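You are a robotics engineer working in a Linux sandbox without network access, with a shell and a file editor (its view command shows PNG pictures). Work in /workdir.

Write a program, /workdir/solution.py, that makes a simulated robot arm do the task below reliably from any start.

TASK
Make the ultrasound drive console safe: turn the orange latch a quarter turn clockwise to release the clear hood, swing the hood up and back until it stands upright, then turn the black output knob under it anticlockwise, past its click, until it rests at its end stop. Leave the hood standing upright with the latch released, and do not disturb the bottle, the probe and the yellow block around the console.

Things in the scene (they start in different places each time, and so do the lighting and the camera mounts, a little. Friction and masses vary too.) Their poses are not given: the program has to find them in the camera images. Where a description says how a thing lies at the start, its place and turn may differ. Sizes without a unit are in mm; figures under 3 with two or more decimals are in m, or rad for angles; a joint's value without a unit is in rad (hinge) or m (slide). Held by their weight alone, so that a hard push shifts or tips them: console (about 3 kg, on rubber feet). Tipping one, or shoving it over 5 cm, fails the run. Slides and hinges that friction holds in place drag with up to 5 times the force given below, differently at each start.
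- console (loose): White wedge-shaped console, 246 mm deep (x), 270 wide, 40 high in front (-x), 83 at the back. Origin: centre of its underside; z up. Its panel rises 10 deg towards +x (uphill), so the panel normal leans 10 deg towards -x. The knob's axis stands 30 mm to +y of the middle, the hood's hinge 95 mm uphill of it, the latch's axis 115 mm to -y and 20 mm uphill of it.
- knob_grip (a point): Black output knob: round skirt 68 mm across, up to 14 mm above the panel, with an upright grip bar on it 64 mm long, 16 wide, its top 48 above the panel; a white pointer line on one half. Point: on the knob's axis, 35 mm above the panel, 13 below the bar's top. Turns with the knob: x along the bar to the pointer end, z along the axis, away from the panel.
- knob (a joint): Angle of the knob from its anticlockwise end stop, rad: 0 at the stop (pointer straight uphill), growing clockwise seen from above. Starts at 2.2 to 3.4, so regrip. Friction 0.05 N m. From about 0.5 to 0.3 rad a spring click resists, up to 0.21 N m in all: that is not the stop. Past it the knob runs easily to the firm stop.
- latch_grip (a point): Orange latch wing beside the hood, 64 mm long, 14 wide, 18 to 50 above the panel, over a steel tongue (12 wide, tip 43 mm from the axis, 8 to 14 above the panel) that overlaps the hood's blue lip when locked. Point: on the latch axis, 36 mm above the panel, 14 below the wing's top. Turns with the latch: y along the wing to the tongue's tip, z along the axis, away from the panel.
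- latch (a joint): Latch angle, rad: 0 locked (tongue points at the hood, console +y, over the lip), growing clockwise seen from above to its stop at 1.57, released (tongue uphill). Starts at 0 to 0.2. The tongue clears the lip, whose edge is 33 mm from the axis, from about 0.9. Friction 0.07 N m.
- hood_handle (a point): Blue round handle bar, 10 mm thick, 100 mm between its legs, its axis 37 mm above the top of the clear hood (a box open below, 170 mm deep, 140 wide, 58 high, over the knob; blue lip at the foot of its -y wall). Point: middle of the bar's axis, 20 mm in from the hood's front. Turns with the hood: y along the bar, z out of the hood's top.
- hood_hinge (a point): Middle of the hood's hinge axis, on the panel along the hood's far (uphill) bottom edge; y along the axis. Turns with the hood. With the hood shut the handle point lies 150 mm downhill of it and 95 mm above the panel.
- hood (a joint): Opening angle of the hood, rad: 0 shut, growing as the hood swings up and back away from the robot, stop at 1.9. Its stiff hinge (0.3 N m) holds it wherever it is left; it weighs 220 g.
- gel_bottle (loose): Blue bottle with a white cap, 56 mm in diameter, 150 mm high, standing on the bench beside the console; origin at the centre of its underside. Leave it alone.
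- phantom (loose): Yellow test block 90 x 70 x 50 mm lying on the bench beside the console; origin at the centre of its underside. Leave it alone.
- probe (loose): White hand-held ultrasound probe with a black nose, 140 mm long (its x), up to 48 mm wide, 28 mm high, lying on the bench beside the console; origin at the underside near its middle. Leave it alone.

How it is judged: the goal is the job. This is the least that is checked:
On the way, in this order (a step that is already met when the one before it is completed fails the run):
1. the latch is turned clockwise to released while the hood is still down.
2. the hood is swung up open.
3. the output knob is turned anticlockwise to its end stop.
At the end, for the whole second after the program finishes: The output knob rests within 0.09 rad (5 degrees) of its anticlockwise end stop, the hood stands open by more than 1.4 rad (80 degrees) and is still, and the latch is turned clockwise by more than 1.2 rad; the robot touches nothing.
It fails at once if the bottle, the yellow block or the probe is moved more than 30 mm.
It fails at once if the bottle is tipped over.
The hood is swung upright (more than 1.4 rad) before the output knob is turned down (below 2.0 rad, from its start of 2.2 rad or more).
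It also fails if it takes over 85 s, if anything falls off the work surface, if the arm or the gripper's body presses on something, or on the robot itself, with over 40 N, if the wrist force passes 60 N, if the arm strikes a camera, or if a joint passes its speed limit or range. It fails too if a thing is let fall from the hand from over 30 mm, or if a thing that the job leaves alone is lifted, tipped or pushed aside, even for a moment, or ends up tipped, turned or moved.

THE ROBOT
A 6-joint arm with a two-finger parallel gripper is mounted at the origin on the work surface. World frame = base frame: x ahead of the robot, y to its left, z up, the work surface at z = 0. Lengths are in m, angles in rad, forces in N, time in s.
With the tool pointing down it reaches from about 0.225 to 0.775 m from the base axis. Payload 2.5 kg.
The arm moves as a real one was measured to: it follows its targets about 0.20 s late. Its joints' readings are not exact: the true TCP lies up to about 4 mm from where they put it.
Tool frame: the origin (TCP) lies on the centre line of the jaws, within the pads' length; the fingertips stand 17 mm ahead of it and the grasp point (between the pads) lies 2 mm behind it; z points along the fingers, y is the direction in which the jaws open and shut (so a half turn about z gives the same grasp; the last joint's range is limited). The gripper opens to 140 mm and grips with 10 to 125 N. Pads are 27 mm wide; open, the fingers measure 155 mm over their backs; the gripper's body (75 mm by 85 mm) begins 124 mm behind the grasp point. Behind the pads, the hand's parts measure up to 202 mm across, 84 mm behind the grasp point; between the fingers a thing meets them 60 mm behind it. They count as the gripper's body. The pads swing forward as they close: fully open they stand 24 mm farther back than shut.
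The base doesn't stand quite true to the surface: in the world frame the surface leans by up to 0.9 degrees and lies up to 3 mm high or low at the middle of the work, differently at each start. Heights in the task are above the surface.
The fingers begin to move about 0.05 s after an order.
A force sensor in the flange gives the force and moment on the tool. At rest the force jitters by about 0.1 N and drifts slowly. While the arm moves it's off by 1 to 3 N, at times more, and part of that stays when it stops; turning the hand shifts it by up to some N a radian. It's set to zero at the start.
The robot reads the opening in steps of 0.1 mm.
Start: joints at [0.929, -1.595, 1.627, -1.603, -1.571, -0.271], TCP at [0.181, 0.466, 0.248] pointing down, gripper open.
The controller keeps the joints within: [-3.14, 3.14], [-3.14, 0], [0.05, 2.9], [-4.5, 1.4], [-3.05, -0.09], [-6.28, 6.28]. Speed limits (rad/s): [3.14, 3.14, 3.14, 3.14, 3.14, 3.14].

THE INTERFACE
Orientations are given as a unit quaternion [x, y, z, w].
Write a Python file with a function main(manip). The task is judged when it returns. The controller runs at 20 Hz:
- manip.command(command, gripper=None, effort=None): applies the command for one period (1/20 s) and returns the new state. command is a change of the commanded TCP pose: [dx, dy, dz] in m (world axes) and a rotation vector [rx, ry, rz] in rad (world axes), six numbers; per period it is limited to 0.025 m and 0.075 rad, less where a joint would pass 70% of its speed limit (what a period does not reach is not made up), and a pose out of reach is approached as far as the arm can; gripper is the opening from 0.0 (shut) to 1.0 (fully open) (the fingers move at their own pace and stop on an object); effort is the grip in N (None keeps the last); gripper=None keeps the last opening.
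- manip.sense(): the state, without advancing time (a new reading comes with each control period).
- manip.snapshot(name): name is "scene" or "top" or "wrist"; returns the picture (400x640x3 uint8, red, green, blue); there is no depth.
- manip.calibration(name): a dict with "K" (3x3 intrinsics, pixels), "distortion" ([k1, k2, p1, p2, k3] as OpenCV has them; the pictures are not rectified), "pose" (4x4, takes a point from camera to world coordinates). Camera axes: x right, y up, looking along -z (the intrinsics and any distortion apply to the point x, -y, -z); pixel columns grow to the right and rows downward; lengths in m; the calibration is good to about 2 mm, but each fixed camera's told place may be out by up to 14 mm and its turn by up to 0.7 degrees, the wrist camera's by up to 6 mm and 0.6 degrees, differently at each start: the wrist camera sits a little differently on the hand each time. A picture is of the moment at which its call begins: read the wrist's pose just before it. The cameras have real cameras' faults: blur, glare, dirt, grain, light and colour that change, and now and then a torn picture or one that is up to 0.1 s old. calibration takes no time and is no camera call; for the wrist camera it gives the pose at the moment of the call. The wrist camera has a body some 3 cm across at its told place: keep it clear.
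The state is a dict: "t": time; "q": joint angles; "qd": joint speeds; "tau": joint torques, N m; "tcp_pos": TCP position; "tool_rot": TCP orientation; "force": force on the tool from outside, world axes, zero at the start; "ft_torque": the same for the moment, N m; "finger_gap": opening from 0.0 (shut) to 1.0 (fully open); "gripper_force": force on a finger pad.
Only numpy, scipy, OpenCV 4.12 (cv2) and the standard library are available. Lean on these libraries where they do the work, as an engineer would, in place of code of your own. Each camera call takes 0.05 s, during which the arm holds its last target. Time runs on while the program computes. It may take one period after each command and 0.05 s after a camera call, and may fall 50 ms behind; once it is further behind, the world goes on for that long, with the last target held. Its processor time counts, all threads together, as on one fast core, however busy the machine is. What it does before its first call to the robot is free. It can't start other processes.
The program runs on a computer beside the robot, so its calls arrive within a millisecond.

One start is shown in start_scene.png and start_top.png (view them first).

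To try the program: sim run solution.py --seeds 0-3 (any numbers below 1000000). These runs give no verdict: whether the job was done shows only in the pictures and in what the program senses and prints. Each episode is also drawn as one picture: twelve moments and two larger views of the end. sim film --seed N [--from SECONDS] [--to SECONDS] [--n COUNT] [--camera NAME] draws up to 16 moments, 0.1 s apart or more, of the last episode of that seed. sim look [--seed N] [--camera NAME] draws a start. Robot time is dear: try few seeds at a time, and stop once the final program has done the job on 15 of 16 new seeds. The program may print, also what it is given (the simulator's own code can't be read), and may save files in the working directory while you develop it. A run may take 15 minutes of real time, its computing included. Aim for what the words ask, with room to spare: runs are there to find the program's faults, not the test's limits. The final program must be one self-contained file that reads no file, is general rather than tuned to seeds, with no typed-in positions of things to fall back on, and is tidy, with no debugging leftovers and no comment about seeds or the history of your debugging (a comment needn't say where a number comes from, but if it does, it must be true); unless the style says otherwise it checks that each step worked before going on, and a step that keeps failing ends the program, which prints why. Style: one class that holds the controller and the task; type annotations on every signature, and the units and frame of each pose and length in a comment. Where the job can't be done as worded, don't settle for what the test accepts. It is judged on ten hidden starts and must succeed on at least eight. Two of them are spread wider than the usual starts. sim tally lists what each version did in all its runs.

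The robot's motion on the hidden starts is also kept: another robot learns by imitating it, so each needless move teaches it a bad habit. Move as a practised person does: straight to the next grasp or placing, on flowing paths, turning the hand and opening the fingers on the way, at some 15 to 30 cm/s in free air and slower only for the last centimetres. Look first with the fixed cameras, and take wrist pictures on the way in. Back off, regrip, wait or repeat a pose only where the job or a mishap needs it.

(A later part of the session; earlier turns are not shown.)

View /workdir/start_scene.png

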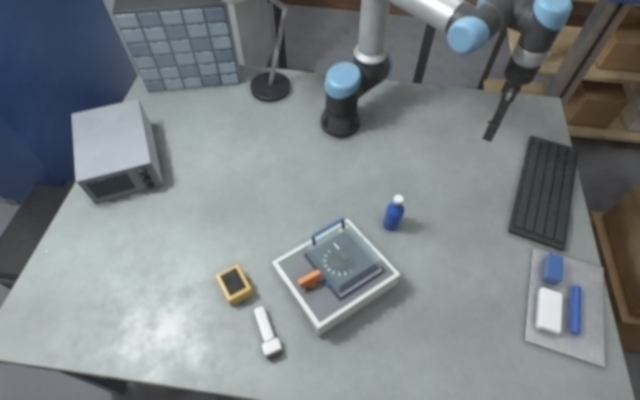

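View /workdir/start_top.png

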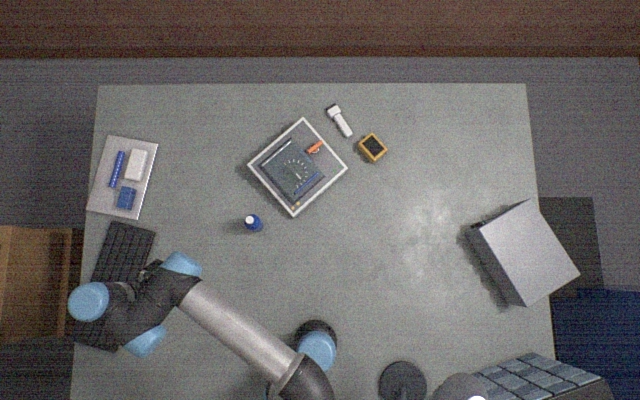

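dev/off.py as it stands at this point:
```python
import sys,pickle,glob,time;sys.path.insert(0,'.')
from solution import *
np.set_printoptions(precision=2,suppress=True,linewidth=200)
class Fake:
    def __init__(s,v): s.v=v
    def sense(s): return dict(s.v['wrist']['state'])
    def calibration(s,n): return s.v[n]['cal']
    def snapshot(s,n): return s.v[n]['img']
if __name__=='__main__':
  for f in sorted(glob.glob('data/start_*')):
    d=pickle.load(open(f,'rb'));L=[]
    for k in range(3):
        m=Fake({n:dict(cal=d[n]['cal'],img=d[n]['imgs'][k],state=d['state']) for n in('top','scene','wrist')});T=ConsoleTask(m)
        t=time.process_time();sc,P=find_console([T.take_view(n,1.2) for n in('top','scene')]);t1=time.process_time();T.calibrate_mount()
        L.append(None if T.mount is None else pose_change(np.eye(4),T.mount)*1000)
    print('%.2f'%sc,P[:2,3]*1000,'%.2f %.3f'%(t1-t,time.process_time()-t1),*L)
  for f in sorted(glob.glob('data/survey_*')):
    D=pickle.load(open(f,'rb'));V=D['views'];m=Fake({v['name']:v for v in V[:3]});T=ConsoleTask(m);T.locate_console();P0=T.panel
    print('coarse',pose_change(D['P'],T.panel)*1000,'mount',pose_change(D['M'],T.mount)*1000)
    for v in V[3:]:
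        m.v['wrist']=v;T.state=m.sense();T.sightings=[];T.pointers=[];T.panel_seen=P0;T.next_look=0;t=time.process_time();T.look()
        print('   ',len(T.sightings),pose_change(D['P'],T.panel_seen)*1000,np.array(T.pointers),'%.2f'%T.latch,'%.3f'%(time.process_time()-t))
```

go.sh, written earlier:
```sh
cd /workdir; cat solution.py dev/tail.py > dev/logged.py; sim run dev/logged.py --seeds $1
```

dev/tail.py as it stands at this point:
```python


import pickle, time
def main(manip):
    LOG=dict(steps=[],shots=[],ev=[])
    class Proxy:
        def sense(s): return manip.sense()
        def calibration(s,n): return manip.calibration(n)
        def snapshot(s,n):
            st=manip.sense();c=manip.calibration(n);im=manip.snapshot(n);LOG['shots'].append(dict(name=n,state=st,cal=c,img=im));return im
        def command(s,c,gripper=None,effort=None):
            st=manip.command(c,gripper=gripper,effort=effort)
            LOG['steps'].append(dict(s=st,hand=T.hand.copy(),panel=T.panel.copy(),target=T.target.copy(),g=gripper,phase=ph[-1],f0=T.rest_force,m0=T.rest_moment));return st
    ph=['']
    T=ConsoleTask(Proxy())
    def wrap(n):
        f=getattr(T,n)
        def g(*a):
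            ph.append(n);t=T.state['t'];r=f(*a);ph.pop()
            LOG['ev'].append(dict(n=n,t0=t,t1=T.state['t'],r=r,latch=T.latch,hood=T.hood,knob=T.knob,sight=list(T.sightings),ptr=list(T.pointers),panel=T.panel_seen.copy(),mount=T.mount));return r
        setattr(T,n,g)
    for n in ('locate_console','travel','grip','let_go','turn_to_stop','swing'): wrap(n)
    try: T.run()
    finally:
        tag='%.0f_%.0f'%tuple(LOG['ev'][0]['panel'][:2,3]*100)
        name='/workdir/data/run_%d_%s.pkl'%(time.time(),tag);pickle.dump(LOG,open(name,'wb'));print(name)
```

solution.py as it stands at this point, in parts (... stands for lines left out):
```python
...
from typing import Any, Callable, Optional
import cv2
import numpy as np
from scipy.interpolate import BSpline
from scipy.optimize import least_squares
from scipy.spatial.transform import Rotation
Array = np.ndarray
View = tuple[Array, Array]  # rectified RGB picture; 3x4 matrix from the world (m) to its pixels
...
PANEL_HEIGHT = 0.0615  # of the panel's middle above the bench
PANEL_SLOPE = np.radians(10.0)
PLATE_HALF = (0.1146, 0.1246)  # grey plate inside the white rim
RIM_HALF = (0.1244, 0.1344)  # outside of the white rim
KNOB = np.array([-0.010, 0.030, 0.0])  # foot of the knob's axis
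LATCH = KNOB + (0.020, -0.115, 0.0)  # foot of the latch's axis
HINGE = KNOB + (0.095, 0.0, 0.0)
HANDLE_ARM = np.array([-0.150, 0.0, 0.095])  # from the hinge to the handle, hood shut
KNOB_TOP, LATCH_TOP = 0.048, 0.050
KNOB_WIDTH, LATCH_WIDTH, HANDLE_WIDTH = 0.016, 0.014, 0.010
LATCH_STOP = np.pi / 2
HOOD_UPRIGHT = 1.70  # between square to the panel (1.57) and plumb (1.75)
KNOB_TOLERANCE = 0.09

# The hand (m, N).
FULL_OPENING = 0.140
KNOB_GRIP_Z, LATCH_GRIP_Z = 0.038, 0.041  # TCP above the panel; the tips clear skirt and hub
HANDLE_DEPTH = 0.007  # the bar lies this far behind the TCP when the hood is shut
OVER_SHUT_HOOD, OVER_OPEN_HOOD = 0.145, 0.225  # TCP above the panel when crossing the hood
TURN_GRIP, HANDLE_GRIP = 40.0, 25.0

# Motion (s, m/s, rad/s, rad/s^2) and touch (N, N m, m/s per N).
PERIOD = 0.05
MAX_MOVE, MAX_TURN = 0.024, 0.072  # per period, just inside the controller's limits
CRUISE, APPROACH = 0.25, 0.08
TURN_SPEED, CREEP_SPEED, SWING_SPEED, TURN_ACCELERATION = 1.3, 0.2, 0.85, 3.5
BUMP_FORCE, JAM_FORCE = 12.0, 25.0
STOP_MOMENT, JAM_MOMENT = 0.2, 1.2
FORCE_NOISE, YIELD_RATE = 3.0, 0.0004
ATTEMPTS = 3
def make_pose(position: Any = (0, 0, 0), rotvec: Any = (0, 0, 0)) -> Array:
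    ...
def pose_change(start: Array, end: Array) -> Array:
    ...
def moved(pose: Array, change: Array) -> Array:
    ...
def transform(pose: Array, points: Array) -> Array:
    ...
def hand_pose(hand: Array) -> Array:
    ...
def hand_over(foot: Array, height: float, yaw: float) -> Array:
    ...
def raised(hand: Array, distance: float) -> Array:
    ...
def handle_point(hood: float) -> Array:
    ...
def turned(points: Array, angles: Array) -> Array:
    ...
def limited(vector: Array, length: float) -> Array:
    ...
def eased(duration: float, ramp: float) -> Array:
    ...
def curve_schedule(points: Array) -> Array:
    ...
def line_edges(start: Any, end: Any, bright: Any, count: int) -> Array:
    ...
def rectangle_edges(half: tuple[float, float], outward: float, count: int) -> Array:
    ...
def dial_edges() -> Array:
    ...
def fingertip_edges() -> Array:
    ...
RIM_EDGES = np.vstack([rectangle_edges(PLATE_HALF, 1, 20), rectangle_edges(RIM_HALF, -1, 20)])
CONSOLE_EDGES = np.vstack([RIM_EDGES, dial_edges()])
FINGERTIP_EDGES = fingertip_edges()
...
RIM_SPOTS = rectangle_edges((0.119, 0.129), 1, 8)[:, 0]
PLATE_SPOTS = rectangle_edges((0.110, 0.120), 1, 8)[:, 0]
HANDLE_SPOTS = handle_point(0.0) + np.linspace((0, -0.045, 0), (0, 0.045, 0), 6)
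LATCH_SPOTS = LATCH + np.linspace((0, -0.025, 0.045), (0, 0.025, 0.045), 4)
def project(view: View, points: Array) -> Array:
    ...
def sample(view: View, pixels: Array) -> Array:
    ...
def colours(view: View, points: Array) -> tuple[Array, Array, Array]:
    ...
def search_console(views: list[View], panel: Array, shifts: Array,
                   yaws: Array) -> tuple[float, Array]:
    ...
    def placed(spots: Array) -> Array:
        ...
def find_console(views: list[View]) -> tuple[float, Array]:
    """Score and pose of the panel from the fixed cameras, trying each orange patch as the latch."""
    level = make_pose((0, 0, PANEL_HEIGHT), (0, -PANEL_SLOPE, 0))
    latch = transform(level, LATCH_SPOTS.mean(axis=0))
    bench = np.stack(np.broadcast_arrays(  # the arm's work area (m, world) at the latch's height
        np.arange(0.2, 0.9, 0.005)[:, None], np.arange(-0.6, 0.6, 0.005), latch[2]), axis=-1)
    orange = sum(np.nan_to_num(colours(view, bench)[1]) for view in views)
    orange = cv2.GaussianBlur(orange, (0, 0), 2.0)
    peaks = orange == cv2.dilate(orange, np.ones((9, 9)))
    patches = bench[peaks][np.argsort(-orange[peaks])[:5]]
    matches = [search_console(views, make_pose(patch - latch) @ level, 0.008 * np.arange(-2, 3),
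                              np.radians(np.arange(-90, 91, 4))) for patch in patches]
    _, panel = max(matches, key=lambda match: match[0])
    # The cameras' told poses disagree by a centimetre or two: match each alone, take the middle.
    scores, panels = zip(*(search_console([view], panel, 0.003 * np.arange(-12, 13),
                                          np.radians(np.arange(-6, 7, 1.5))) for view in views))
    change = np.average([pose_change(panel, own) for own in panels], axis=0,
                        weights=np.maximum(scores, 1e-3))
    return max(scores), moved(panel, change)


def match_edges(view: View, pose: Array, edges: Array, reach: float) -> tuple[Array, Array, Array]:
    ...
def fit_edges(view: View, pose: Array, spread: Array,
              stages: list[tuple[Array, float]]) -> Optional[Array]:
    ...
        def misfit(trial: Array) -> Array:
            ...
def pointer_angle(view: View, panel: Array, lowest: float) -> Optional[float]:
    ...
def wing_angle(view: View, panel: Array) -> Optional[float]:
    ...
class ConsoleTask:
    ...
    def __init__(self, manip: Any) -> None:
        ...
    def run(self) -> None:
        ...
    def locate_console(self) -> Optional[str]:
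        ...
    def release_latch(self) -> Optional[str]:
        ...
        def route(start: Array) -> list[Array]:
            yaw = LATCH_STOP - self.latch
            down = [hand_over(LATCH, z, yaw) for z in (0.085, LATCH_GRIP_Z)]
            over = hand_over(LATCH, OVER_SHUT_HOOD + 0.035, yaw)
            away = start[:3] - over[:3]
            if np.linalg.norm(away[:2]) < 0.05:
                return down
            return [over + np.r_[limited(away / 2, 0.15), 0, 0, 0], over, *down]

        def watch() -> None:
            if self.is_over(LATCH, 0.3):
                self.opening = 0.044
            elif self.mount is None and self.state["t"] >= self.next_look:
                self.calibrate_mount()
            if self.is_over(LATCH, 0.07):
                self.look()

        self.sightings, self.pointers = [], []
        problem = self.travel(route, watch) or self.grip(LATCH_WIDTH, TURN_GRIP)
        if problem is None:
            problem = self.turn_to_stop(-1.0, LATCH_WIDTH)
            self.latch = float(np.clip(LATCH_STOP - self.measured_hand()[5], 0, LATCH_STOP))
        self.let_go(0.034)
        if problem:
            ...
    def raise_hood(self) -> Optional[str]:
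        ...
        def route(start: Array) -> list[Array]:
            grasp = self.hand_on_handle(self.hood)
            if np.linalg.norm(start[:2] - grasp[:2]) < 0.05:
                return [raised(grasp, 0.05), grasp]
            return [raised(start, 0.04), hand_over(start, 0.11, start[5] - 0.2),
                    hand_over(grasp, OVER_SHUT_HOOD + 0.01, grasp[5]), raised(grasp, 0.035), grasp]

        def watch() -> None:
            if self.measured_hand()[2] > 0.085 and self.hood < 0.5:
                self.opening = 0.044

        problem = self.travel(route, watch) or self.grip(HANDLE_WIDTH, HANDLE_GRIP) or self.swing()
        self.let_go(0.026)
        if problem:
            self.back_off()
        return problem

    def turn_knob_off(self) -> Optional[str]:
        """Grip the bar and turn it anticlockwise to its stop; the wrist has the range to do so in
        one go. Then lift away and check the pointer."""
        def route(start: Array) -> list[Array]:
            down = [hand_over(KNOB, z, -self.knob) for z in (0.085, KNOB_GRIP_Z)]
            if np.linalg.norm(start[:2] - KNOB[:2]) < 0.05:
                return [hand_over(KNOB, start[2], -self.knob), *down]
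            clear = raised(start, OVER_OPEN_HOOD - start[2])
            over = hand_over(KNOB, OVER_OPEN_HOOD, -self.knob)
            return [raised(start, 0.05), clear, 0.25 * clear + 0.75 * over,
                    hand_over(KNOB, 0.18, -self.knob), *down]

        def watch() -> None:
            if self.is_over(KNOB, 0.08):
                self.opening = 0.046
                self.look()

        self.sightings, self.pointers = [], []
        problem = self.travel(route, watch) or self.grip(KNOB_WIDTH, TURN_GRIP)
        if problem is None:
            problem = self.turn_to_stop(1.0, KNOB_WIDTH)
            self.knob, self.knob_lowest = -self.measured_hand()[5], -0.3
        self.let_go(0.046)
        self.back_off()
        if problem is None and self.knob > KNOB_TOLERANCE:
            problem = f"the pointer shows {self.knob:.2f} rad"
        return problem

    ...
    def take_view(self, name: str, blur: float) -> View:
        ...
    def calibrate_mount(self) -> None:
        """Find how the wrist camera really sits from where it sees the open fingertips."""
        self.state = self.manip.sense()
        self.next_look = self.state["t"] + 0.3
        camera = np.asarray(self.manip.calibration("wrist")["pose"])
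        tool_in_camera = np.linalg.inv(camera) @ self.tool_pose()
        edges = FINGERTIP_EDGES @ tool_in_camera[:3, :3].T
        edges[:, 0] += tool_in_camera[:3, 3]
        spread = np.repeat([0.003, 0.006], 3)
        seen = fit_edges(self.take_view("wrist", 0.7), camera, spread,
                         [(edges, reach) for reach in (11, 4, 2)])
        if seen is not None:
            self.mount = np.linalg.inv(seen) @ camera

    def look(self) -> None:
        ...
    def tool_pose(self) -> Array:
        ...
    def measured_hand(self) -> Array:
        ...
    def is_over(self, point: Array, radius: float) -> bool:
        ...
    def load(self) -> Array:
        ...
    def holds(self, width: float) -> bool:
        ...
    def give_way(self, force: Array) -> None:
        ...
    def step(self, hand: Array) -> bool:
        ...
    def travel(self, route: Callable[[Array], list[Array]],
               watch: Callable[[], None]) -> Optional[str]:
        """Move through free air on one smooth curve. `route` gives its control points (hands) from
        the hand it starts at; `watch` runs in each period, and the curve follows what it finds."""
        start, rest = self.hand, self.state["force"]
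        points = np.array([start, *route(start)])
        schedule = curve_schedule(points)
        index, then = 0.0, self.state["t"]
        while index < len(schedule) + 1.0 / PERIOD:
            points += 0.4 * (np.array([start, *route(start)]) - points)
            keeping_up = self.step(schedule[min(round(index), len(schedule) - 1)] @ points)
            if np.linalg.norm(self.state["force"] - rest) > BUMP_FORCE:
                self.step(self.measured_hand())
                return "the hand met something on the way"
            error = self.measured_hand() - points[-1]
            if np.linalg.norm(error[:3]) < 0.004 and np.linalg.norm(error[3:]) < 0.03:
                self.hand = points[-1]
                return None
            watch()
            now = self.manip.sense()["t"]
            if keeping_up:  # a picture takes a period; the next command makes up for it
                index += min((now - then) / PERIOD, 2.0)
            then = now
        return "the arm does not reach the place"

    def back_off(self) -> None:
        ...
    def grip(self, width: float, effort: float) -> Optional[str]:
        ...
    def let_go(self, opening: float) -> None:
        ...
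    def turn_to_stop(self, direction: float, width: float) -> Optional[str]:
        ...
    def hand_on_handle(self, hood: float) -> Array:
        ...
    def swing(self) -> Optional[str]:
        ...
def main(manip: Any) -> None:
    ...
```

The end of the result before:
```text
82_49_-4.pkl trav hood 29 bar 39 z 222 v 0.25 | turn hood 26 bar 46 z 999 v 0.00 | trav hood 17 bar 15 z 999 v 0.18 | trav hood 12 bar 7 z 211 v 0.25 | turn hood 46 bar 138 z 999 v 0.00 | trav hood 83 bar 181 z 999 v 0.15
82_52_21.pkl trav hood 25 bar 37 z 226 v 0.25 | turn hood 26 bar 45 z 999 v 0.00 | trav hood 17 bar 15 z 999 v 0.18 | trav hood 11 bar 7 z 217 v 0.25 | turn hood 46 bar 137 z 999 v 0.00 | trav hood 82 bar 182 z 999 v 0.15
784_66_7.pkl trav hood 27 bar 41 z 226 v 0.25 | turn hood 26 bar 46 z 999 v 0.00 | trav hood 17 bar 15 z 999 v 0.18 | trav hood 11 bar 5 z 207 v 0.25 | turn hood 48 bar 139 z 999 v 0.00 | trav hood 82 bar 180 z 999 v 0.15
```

```bash
cd /workdir; python3 - <<'E'
s=open('solution.py').read()
def rep(a,b,n=1):
    global s
    assert s.count(a)==n,a
    s=s.replace(a,b)
rep('''    orange = cv2.GaussianBlur(orange, (0, 0), 2.0)
''','''    orange = cv2.GaussianBlur(orange, (0, 0), 2.0) - cv2.GaussianBlur(orange, (0, 0), 6.0)
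''')
rep('''        def watch() -> None:
            if self.is_over(LATCH, 0.3):
                self.opening = 0.044
            elif self.mount is None and self.state["t"] >= self.next_look:
                self.calibrate_mount()
            if self.is_over(LATCH, 0.07):
                self.look()

        self.sightings, self.pointers = [], []
''','''        def watch() -> Optional[str]:
            if self.is_over(LATCH, 0.3):
                self.opening = PART_OPENING
            elif self.mount is None and self.opening == FULL_OPENING:
                self.calibrate_mount()
            if self.is_over(LATCH, 0.07):
                self.look()
            blind = self.hand[2] < LINE_UP_Z and not self.sightings
            return "the wrist camera does not show the console" if blind else None

''')
rep("self.opening = 0.044","self.opening = PART_OPENING")
rep("self.opening = 0.046","self.opening = PART_OPENING")
rep("self.let_go(0.046)","self.let_go(PART_OPENING)")
rep("for z in (0.085, ","for z in (LINE_UP_Z, ",2)
rep('''FULL_OPENING = 0.140
''','''FULL_OPENING, PART_OPENING = 0.140, 0.045  # the second is for coming down over a part
''')
rep('''OVER_SHUT_HOOD, OVER_OPEN_HOOD =''','''LINE_UP_Z = 0.085  # TCP above the panel; from here the hand goes straight down to a grip
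OVER_SHUT_HOOD, OVER_OPEN_HOOD =''')
rep('''        self.state = self.manip.sense()
        self.next_look = self.state["t"] + 0.3
''','''        self.state = self.manip.sense()
        if self.state["t"] < self.next_look:
            return
        self.next_look = self.state["t"] + 0.3
''')
rep("watch: Callable[[], None]) ->","watch: Callable[[], Optional[str]]) ->")
rep('''`watch` runs in each period, and the curve follows what it finds."""''','''`watch` runs in each period: the curve follows what it finds, and
        ends if it names a problem."""''')
rep('''                return "the hand met something on the way"
''','''                return "the hand met something on the way"
            rest = rest + 0.1 * (self.state["force"] - rest)  # the sensor drifts as the hand turns
''')
rep('''            watch()
            now''','''            if problem := watch():
                return problem
            now''')
rep('''        return "the arm does not reach the place"''','''        self.target, self.hand = self.tool_pose(), self.measured_hand()
        return "the arm does not reach the place"''')
open('solution.py','w').write(s)
t=open('dev/tail.py').read()
t=t.replace("    try: T.run()\n","    try:\n        T.run()\n        for n in ('top','scene','wrist'): T.manip.snapshot(n)\n")
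open('dev/tail.py','w').write(t)
E
cat > dev/judge.py <<'E'
# independent before/after check from the fixed cameras
import sys;sys.path.insert(0,'dev')
from off import *
rows=[]
def view(sh,blur=.8):
    T=ConsoleTask(Fake({sh['name']:sh,'wrist':sh}));return T.take_view(sh['name'],blur)
for f in sys.argv[1:]:
    L=pickle.load(open(f,'rb'));S=L['shots'];P=L['ev'][-1]['panel'];msg=f[-22:]
    row=[]
    for n in('top','scene'):
        a,b=[s for s in S if s['name']==n][0],[s for s in S if s['name']==n][-1];va,vb=view(a),view(b)
        _,p=search_console([va],P,.002*np.arange(-18,19),np.radians([-1,0,1]))
        def shift(v):
            from solution import match_edges
            return match_edges(v,p,rectangle_edges(PLATE_HALF,1,40),2.5)
        (qa,na,_),(qb,nb,_)=shift(va),shift(vb);d=((qb-qa)*na).sum(1).reshape(4,-1)
        msg+=' %s rim shift px %s'%(n,np.nanmedian(d,1))
        c=project(va,P[:3,3]).astype(int)
        for s in (a,b):
            im=cv2.getRectSubPix(s['img'],(200,150),(float(c[0]),float(c[1])));row.append(cv2.resize(im,(333,250),interpolation=cv2.INTER_CUBIC))
    w=S[-1]['img'][0:250,130:510];row.append(w);rows.append(np.hstack(row)[...,::-1])
    ang=np.arange(0,1.95,.01);sc=[]
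    for h in ang: sc.append(transform(p,handle_point(h)+np.linspace((0,-.04,0),(0,.04,0),9)))
    sc=np.nan_to_num(colours(vb,np.array(sc))[2]).mean(1);k=sc>sc.max()-.25*(sc.max()-np.median(sc))
    print(msg,'hood %.2f'%np.median(ang[k]))
for i in range(0,len(rows),8): cv2.imwrite('pics/judge%d.png'%(i//8),np.vstack(rows[i:i+8]))
E
mkdir -p data/old; mv data/run_* data/old; bash dev/go.sh 100-107 | grep -v drawn; python3 dev/show.py data/run_* | grep -v let_go; python3 dev/judge.py data/run_* 2>/dev/null
```

View /workdir/pics/judge0.png

```text
seed 100: ran (19.45 s)
  peaks (forces smoothed over 0.04 s; joint_speed as a share of its limit): {'wrist_N': 14.53, 'joint_speed': 0.48}
  printed:
    Console safe: latch released, hood upright, knob at its stop.
    /workdir/data/run_1799217936_51_-2.pkl
seed 101: ran (19.1 s)
  peaks (forces smoothed over 0.04 s; joint_speed as a share of its limit): {'wrist_N': 11.16, 'joint_speed': 0.47}
  printed:
    Console safe: latch released, hood upright, knob at its stop.
    /workdir/data/run_1799217935_62_0.pkl
seed 102: ran (19.7 s)
  peaks (forces smoothed over 0.04 s; joint_speed as a share of its limit): {'wrist_N': 14.3, 'joint_speed': 0.5}
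  printed:
    Console safe: latch released, hood upright, knob at its stop.
    /workdir/data/run_1799217935_63_-3.pkl
seed 103: ran (20.5 s)
  peaks (forces smoothed over 0.04 s; joint_speed as a share of its limit): {'wrist_N': 14.53, 'joint_speed': 0.45}
  printed:
    Console safe: latch released, hood upright, knob at its stop.
    /workdir/data/run_1799217937_49_-12.pkl
seed 104: ran (19.3 s)
  peaks (forces smoothed over 0.04 s; joint_speed as a share of its limit): {'wrist_N': 11.29, 'joint_speed': 0.46}
  printed:
    Console safe: latch released, hood upright, knob at its stop.
    /workdir/data/run_1799217958_58_-5.pkl
seed 105: ran (19.0 s)
  peaks (forces smoothed over 0.04 s; joint_speed as a share of its limit): {'wrist_N': 12.62, 'joint_speed': 0.48}
  printed:
    Console safe: latch released, hood upright, knob at its stop.
    /workdir/data/run_1799217960_60_9.pkl
seed 106: ran (20.05 s)
  peaks (forces smoothed over 0.04 s; joint_speed as a share of its limit): {'wrist_N': 11.32, 'joint_speed': 0.48}
  printed:
    Console safe: latch released, hood upright, knob at its stop.
    /workdir/data/run_1799217959_53_-23.pkl
seed 107: ran (19.6 s)
  peaks (forces smoothed over 0.04 s; joint_speed as a share of its limit): {'wrist_N': 14.9, 'joint_speed': 0.44}
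  printed:
    Console safe: latch released, hood upright, knob at its stop.
    /workdir/data/run_1799217961_54_-8.pkl
8 run
data/run_1799217935_62_0.pkl mount ok
 locate_conso  0.00- 0.10 L0.10 H0.00 K2.80 [ 0.0  0.0 -0.0  0.0]  
 travel        0.10- 3.95 L0.14 H0.00 K2.60 [ -3.3  -0.2  -0.3 -14.7] shots 6 seen 5 ptr 2.61 2.60 2.60 2.59 2.61 
 grip          3.95- 4.25 L0.14 H0.00 K2.60 [-0.0  0.0  0.1 -0.0] F [2.2 0.9 6.3] Mz med 0.01 max 0.11 yaw 1.431 gap 12.2 
 turn_to_stop  4.25- 6.15 L0.14 H0.00 K2.60 [ 0.0  0.5  0.9 -0.0] F [2.4 3.4 6.8] Mz med 0.09 max 0.57 yaw -0.015 gap 12.2 
 travel        6.30- 8.35 L1.57 H0.00 K2.60 [ 0.0  0.0 -0.0 -0.0] shots 0 seen 5 ptr 2.61 2.60 2.60 2.59 2.61 
 grip          8.35- 8.65 L1.57 H0.00 K2.60 [ 0.0  0.0 -0.0 -0.0] F [0.2 0.3 2.7] Mz med 0.01 max 0.03 yaw -1.571 gap 8.5 
 swing         8.65-11.25 L1.57 H1.68 K2.60 [-0.7 -0.6  1.2 -0.0] F [13.0  3.6  7.7] Mz med 0.01 max 0.04 yaw -1.571 gap 8.3 
 travel       11.35-13.65 L1.57 H1.68 K2.61 [ 1.3  0.9 -1.8 -1.9] shots 6 seen 6 ptr 2.58 2.60 2.61 2.62 2.62 2.62 
 grip         13.65-13.90 L1.57 H1.68 K2.61 [-0.1  0.0  0.1  0.0] F [5.1 1.5 9.5] Mz med 0.00 max 0.16 yaw -2.615 gap 14.6 
 turn_to_stop 13.90-16.40 L1.57 H1.68 K2.61 [1.4 1.2 0.6 0.0] F [7.1 5.7 8.6] Mz med 0.32 max 0.75 yaw -0.056 gap 14.3 
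 travel       16.60-17.65 L1.57 H1.68 K0.05 [-1.5 -1.3 -0.6  0.9] shots 4 seen 4 ptr 0.04 0.04 0.05 0.05 
data/run_1799217935_63_-3.pkl mount ok
 locate_conso  0.00- 0.10 L0.10 H0.00 K2.80 [-0.0  0.0  0.0 -0.0]  
 travel        0.10- 3.85 L0.14 H0.00 K2.89 [ -1.5 -13.0  -3.3  -1.6] shots 6 seen 4 ptr 2.89 2.88 2.88 2.89 
 grip          3.85- 4.15 L0.14 H0.00 K2.89 [-0.3 -0.0  0.4  0.0] F [12.2  0.9 11.8] Mz med 0.01 max 0.20 yaw 1.431 gap 12.2 
 turn_to_stop  4.15- 6.05 L0.14 H0.00 K2.89 [-1.3  1.2  0.6  0.0] F [ 8.9  6.5 12.1] Mz med 0.28 max 0.70 yaw -0.014 gap 12.2 
 travel        6.20- 8.25 L1.57 H0.00 K2.89 [-0.0  0.0  0.0  0.0] shots 0 seen 4 ptr 2.89 2.88 2.88 2.89 
 grip          8.25- 8.55 L1.57 H0.00 K2.89 [ 0.0 -0.0  0.0  0.0] F [3.4 0.4 2.6] Mz med 0.01 max 0.04 yaw -1.571 gap 8.5 
 swing         8.55-11.15 L1.57 H1.68 K2.89 [ 0.0 -1.4  1.0  0.0] F [10.8  5.7 12.0] Mz med 0.03 max 0.05 yaw -1.571 gap 8.3 
 travel       11.25-13.70 L1.56 H1.68 K2.90 [ 2.9  3.7 -0.9 -2.2] shots 6 seen 4 ptr 2.86 2.88 2.91 2.91 
 grip         13.70-13.95 L1.56 H1.68 K2.90 [-0.0 -0.0  0.1  0.0] F [3.3 2.6 8.2] Mz med 0.01 max 0.08 yaw -2.898 gap 14.6 
 turn_to_stop 13.95-17.00 L1.56 H1.68 K2.90 [-1.5  0.1  1.1  0.0] F [5.8 3.6 7.9] Mz med 0.14 max 0.60 yaw 0.021 gap 14.3 
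 travel       17.20-18.25 L1.57 H1.68 K0.01 [-0.6 -1.6 -0.8  2.8] shots 4 seen 4 ptr -0.00 0.01 0.01 0.01 
data/run_1799217936_51_-2.pkl mount ok
 locate_conso  0.00- 0.10 L0.10 H0.00 K2.80 [ 0.0  0.0 -0.0  0.0]  
 travel        0.10- 3.75 L0.15 H0.00 K2.80 [ 0.1  8.1 -2.0  2.7] shots 6 seen 5 ptr 2.81 2.80 2.80 2.80 2.81 
 grip          3.75- 4.05 L0.15 H0.00 K2.80 [-0.0  0.0  0.1  0.0] F [3.4 0.7 7.1] Mz med 0.01 max 0.07 yaw 1.421 gap 12.2 
 turn_to_stop  4.05- 5.90 L0.15 H0.00 K2.80 [-1.4  1.0  0.6  0.0] F [7.1 5.5 8.3] Mz med 0.13 max 0.39 yaw -0.007 gap 12.2 
 travel        6.05- 8.15 L1.57 H0.00 K2.80 [0.0 0.0 0.0 0.0] shots 0 seen 5 ptr 2.81 2.80 2.80 2.80 2.81 
 grip          8.15- 8.45 L1.57 H0.00 K2.80 [0.0 0.0 0.0 0.0] F [2.8 0.7 3.2] Mz med 0.01 max 0.05 yaw -1.571 gap 8.3 
 swing         8.45-11.05 L1.57 H1.68 K2.80 [-0.2 -0.7  1.9  0.0] F [14.3  3.0 13.5] Mz med 0.05 max 0.08 yaw -1.571 gap 8.3 
 travel       11.15-13.55 L1.56 H1.68 K2.80 [ 3.2  1.3 -1.9 -1.2] shots 6 seen 6 ptr 2.78 2.78 2.79 2.80 2.81 2.81 
 grip         13.55-13.80 L1.56 H1.68 K2.80 [-0.1  0.0  0.2  0.0] F [ 5.0  1.3 12.1] Mz med 0.02 max 0.11 yaw -2.797 gap 14.6 
 turn_to_stop 13.80-16.75 L1.56 H1.68 K2.80 [-1.3 -0.1  0.3  0.0] F [ 5.3  4.0 11.2] Mz med 0.25 max 0.55 yaw 0.015 gap 14.3 
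 travel       16.95-18.00 L1.57 H1.68 K-0.01 [-0.1  0.1 -0.4  3.0] shots 4 seen 3 ptr -0.00 -0.01 -0.01 
data/run_1799217937_49_-12.pkl mount ok
 locate_conso  0.00- 0.10 L0.10 H0.00 K2.80 [ 0.0 -0.0  0.0 -0.0]  
 travel        0.10- 4.10 L0.12 H0.00 K3.28 [ -5.0 -13.9  -2.8  -1.6] shots 6 seen 5 ptr 3.30 3.29 3.27 3.28 3.28 
 grip          4.10- 4.40 L0.12 H0.00 K3.28 [0.1 0.0 0.1 0.0] F [6.5 1.4 6.7] Mz med 0.02 max 0.22 yaw 1.450 gap 12.2 
 turn_to_stop  4.40- 6.30 L0.12 H0.00 K3.28 [-0.5  0.2  1.0  0.0] F [4.3 2.0 7.6] Mz med 0.21 max 0.57 yaw -0.013 gap 12.2 
 travel        6.45- 8.50 L1.57 H0.00 K3.28 [ 0.0 -0.0  0.0  0.0] shots 0 seen 5 ptr 3.30 3.29 3.27 3.28 3.28 
 grip          8.50- 8.80 L1.57 H0.00 K3.28 [ 0.0  0.0 -0.0  0.0] F [4.5 1.0 1.2] Mz med 0.01 max 0.02 yaw -1.571 gap 8.3 
 swing         8.80-11.40 L1.57 H1.68 K3.28 [-0.2 -0.8  1.8  0.0] F [15.0  3.4 13.2] Mz med 0.01 max 0.03 yaw -1.571 gap 8.3 
 travel       11.50-14.20 L1.57 H1.68 K3.30 [ 2.7  1.4 -2.5 -2.2] shots 7 seen 7 ptr 3.29 3.30 3.30 3.31 3.31 3.31 3.30 
 grip         14.20-14.45 L1.57 H1.68 K3.30 [-0.1  0.1  0.2  0.0] F [ 4.7  5.6 14.3] Mz med 0.02 max 0.09 yaw -3.305 gap 14.6 
 turn_to_stop 14.45-17.80 L1.57 H1.68 K3.30 [-0.6  0.2  0.6  0.0] F [ 4.5  5.7 13.0] Mz med 0.35 max 0.74 yaw 0.017 gap 14.3 
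 travel       18.00-19.05 L1.57 H1.68 K-0.01 [-0.8  0.5 -0.6  2.4] shots 4 seen 3 ptr -0.01 -0.00 -0.01 
data/run_1799217958_58_-5.pkl mount ok
 locate_conso  0.00- 0.10 L0.10 H0.00 K2.80 [ 0.0  0.0  0.0 -0.0]  
 travel        0.10- 3.95 L0.16 H0.00 K2.50 [ 5.2 -7.3 -4.0 -4.6] shots 5 seen 4 ptr 2.50 2.50 2.50 2.50 
 grip          3.95- 4.25 L0.16 H0.00 K2.50 [-0.0  0.0  0.1 -0.0] F [2.0 0.6 7.0] Mz med 0.01 max 0.13 yaw 1.411 gap 12.2 
 turn_to_stop  4.25- 6.10 L0.16 H0.00 K2.50 [-0.4  0.0  0.7 -0.0] F [4.1 1.6 7.8] Mz med 0.30 max 0.52 yaw -0.009 gap 12.2 
 travel        6.25- 8.35 L1.57 H0.00 K2.50 [-0.0 -0.0  0.0 -0.0] shots 0 seen 4 ptr 2.50 2.50 2.50 2.50 
 grip          8.35- 8.65 L1.57 H0.00 K2.50 [ 0.0  0.0  0.0 -0.0] F [3.0 0.7 0.8] Mz med 0.01 max 0.04 yaw -1.571 gap 8.3 
 swing         8.65-11.25 L1.57 H1.68 K2.50 [ 0.0 -0.5  1.3 -0.0] F [10.4  2.8 10.9] Mz med 0.03 max 0.07 yaw -1.571 gap 8.3 
 travel       11.35-13.65 L1.57 H1.68 K2.51 [ 1.9  0.8 -1.6 -2.1] shots 6 seen 6 ptr 2.48 2.49 2.50 2.52 2.52 2.51 
 grip         13.65-13.90 L1.57 H1.68 K2.51 [-0.1  0.0  0.2 -0.0] F [ 4.9  1.4 10.8] Mz med 0.01 max 0.04 yaw -2.510 gap 14.6 
 turn_to_stop 13.90-16.60 L1.57 H1.68 K2.51 [ 0.8 -0.2  0.2 -0.0] F [ 5.1  3.1 10.0] Mz med 0.12 max 0.38 yaw 0.011 gap 14.3 
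 travel       16.80-17.85 L1.57 H1.68 K0.00 [-0.6  0.5 -0.3  1.4] shots 4 seen 4 ptr -0.00 0.00 0.01 0.01 
data/run_1799217959_53_-23.pkl mount ok
 locate_conso  0.00- 0.10 L0.10 H0.00 K2.80 [-0.0  0.0  0.0  0.0]  
 travel        0.10- 4.40 L0.10 H0.00 K2.66 [-3.5  3.4 -1.9 -3.4] shots 6 seen 5 ptr 2.66 2.66 2.66 2.66 2.68 
 grip          4.40- 4.70 L0.10 H0.00 K2.66 [ 0.1 -0.0  0.0  0.0] F [7.2 0.6 4.8] Mz med 0.01 max 0.05 yaw 1.471 gap 12.2 
 turn_to_stop  4.70- 6.60 L0.10 H0.00 K2.66 [0.2 0.1 0.7 0.0] F [3.1 1.7 6.7] Mz med 0.39 max 0.66 yaw -0.010 gap 12.2 
 travel        6.75- 8.85 L1.57 H0.00 K2.66 [-0.0  0.0  0.0  0.0] shots 0 seen 5 ptr 2.66 2.66 2.66 2.66 2.68 
 grip          8.85- 9.15 L1.57 H0.00 K2.66 [-0.0  0.0  0.0  0.0] F [2.2 1.0 0.4] Mz med 0.02 max 0.04 yaw -1.571 gap 8.3 
 swing         9.15-11.75 L1.57 H1.68 K2.66 [ 0.2 -0.5  0.9  0.0] F [10.3  3.5 11.8] Mz med 0.03 max 0.06 yaw -1.571 gap 8.3 
 travel       11.85-14.20 L1.56 H1.68 K2.67 [ 2.1  0.7 -1.2 -3.3] shots 6 seen 6 ptr 2.65 2.65 2.67 2.68 2.68 2.68 
 grip         14.20-14.45 L1.56 H1.68 K2.67 [-0.1  0.0  0.2 -0.0] F [ 5.2  2.6 11.8] Mz med 0.02 max 0.04 yaw -2.675 gap 14.6 
 turn_to_stop 14.45-17.35 L1.56 H1.68 K2.67 [ 1.2  1.2  0.8 -0.0] F [ 6.0  4.8 10.5] Mz med 0.08 max 0.54 yaw 0.024 gap 14.3 
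 travel       17.55-18.60 L1.49 H1.68 K-0.01 [-1.4 -0.6 -0.7  2.5] shots 4 seen 4 ptr -0.01 -0.00 -0.01 -0.02 
data/run_1799217960_60_9.pkl mount ok
 locate_conso  0.00- 0.10 L0.10 H0.00 K2.80 [ 0.0  0.0  0.0 -0.0]  
 travel        0.10- 3.55 L0.12 H0.00 K2.78 [  0.9  -9.6  -0.1 -15.1] shots 6 seen 5 ptr 2.80 2.78 2.78 2.78 2.77 
 grip          3.55- 3.85 L0.12 H0.00 K2.78 [-0.2  0.0  0.2  0.0] F [6.3 0.2 7.8] Mz med 0.01 max 0.06 yaw 1.451 gap 12.2 
 turn_to_stop  3.85- 5.75 L0.12 H0.00 K2.78 [-0.4  0.1  0.7  0.0] F [4.9 2.7 8.3] Mz med 0.07 max 0.44 yaw -0.013 gap 12.2 
 travel        5.90- 8.00 L1.57 H0.00 K2.78 [-0.0  0.0  0.0  0.0] shots 0 seen 5 ptr 2.80 2.78 2.78 2.78 2.77 
 grip          8.00- 8.30 L1.57 H0.00 K2.78 [ 0.0  0.0 -0.0  0.0] F [3.9 0.9 0.7] Mz med 0.01 max 0.03 yaw -1.571 gap 8.3 
 swing         8.30-10.90 L1.57 H1.68 K2.78 [-0.3 -0.7  0.8  0.0] F [12.5  5.1 10.3] Mz med 0.02 max 0.06 yaw -1.571 gap 8.3 
 travel       11.00-13.40 L1.54 H1.68 K2.77 [ 1.5  2.5 -0.8 -1.9] shots 6 seen 3 ptr 2.76 2.77 2.79 
 grip         13.40-13.65 L1.54 H1.68 K2.77 [-0.0 -0.0  0.1 -0.0] F [2.9 1.2 8.0] Mz med 0.01 max 0.20 yaw -2.770 gap 14.6 
 turn_to_stop 13.65-16.30 L1.54 H1.68 K2.77 [ 0.4 -0.1  0.8 -0.0] F [4.0 1.7 7.6] Mz med 0.42 max 0.84 yaw -0.046 gap 14.3 
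 travel       16.50-17.55 L1.56 H1.68 K0.04 [-1.2 -0.5 -1.0  4.7] shots 4 seen 4 ptr 0.04 0.03 0.04 0.04 
data/run_1799217961_54_-8.pkl mount ok
 locate_conso  0.00- 0.10 L0.10 H0.00 K2.80 [0.0 0.0 0.0 0.0]  
 travel        0.10- 4.05 L0.02 H0.00 K2.56 [-3.4 11.3 -0.6  3.0] shots 5 seen 4 ptr 2.56 2.56 2.56 2.55 
 grip          4.05- 4.35 L0.02 H0.00 K2.56 [0.0 0.0 0.1 0.0] F [4.2 1.5 6.0] Mz med 0.01 max 0.08 yaw 1.551 gap 12.2 
 turn_to_stop  4.35- 6.35 L0.02 H0.00 K2.56 [-0.5  0.0  0.6  0.0] F [5.1 1.7 6.6] Mz med 0.08 max 0.43 yaw -0.017 gap 12.2 
 travel        6.50- 8.55 L1.57 H0.00 K2.56 [ 0.0  0.0 -0.0  0.0] shots 0 seen 4 ptr 2.56 2.56 2.56 2.55 
 grip          8.55- 8.85 L1.57 H0.00 K2.56 [ 0.0  0.0 -0.0  0.0] F [5.0 0.6 0.6] Mz med 0.01 max 0.01 yaw -1.570 gap 8.3 
 swing         8.85-11.45 L1.57 H1.68 K2.56 [ 0.1 -0.7  1.1  0.0] F [15.4  3.2 13.3] Mz med 0.01 max 0.04 yaw -1.571 gap 8.3 
 travel       11.55-13.90 L1.56 H1.68 K2.57 [ 0.2  1.0 -1.7 -2.8] shots 6 seen 6 ptr 2.55 2.55 2.56 2.57 2.57 2.58 
 grip         13.90-14.15 L1.56 H1.68 K2.57 [-0.0  0.0  0.1  0.0] F [2.7 0.8 7.9] Mz med 0.01 max 0.18 yaw -2.567 gap 14.6 
 turn_to_stop 14.15-16.90 L1.56 H1.68 K2.57 [ 0.7 -0.8  0.3  0.0] F [4.1 4.2 8.9] Mz med 0.43 max 0.76 yaw 0.012 gap 14.3 
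 travel       17.10-18.15 L1.57 H1.68 K-0.00 [-0.1  0.7  0.3  2.6] shots 4 seen 3 ptr -0.01 -0.00 -0.00 
un_1799217935_62_0.pkl top rim shift px [ 0.53  0.15 -0.03  0.  ] scene rim shift px [-0.02  1.55  0.13  0.12] hood 1.67
n_1799217935_63_-3.pkl top rim shift px [-0.1   0.12 -0.11  0.12] scene rim shift px [-0.09  0.16 -0.08  0.14] hood 1.67
n_1799217936_51_-2.pkl top rim shift px [-0.16  0.01 -0.06 -0.05] scene rim shift px [-0.03 -0.03 -0.08  0.07] hood 1.66
_1799217937_49_-12.pkl top rim shift px [-0.16  0.14 -0.03  0.22] scene rim shift px [-0.11  0.22 -0.08  0.58] hood 1.64
n_1799217958_58_-5.pkl top rim shift px [ 0.02  0.32 -0.06  0.01] scene rim shift px [-0.42  0.73 -0.08  0.03] hood 1.66
_1799217959_53_-23.pkl top rim shift px [-0.47  0.43 -0.1   0.08] scene rim shift px [-0.56  0.66 -0.1   0.13] hood 1.68
un_1799217960_60_9.pkl top rim shift px [ 2.8   0.22  0.01 -0.31] scene rim shift px [-0.11  0.29 -0.15  0.04] hood 1.68
n_1799217961_54_-8.pkl top rim shift px [-0.05  0.15  0.02  0.  ] scene rim shift px [-0.04 -0.03  0.01  0.02] hood 1.67
```

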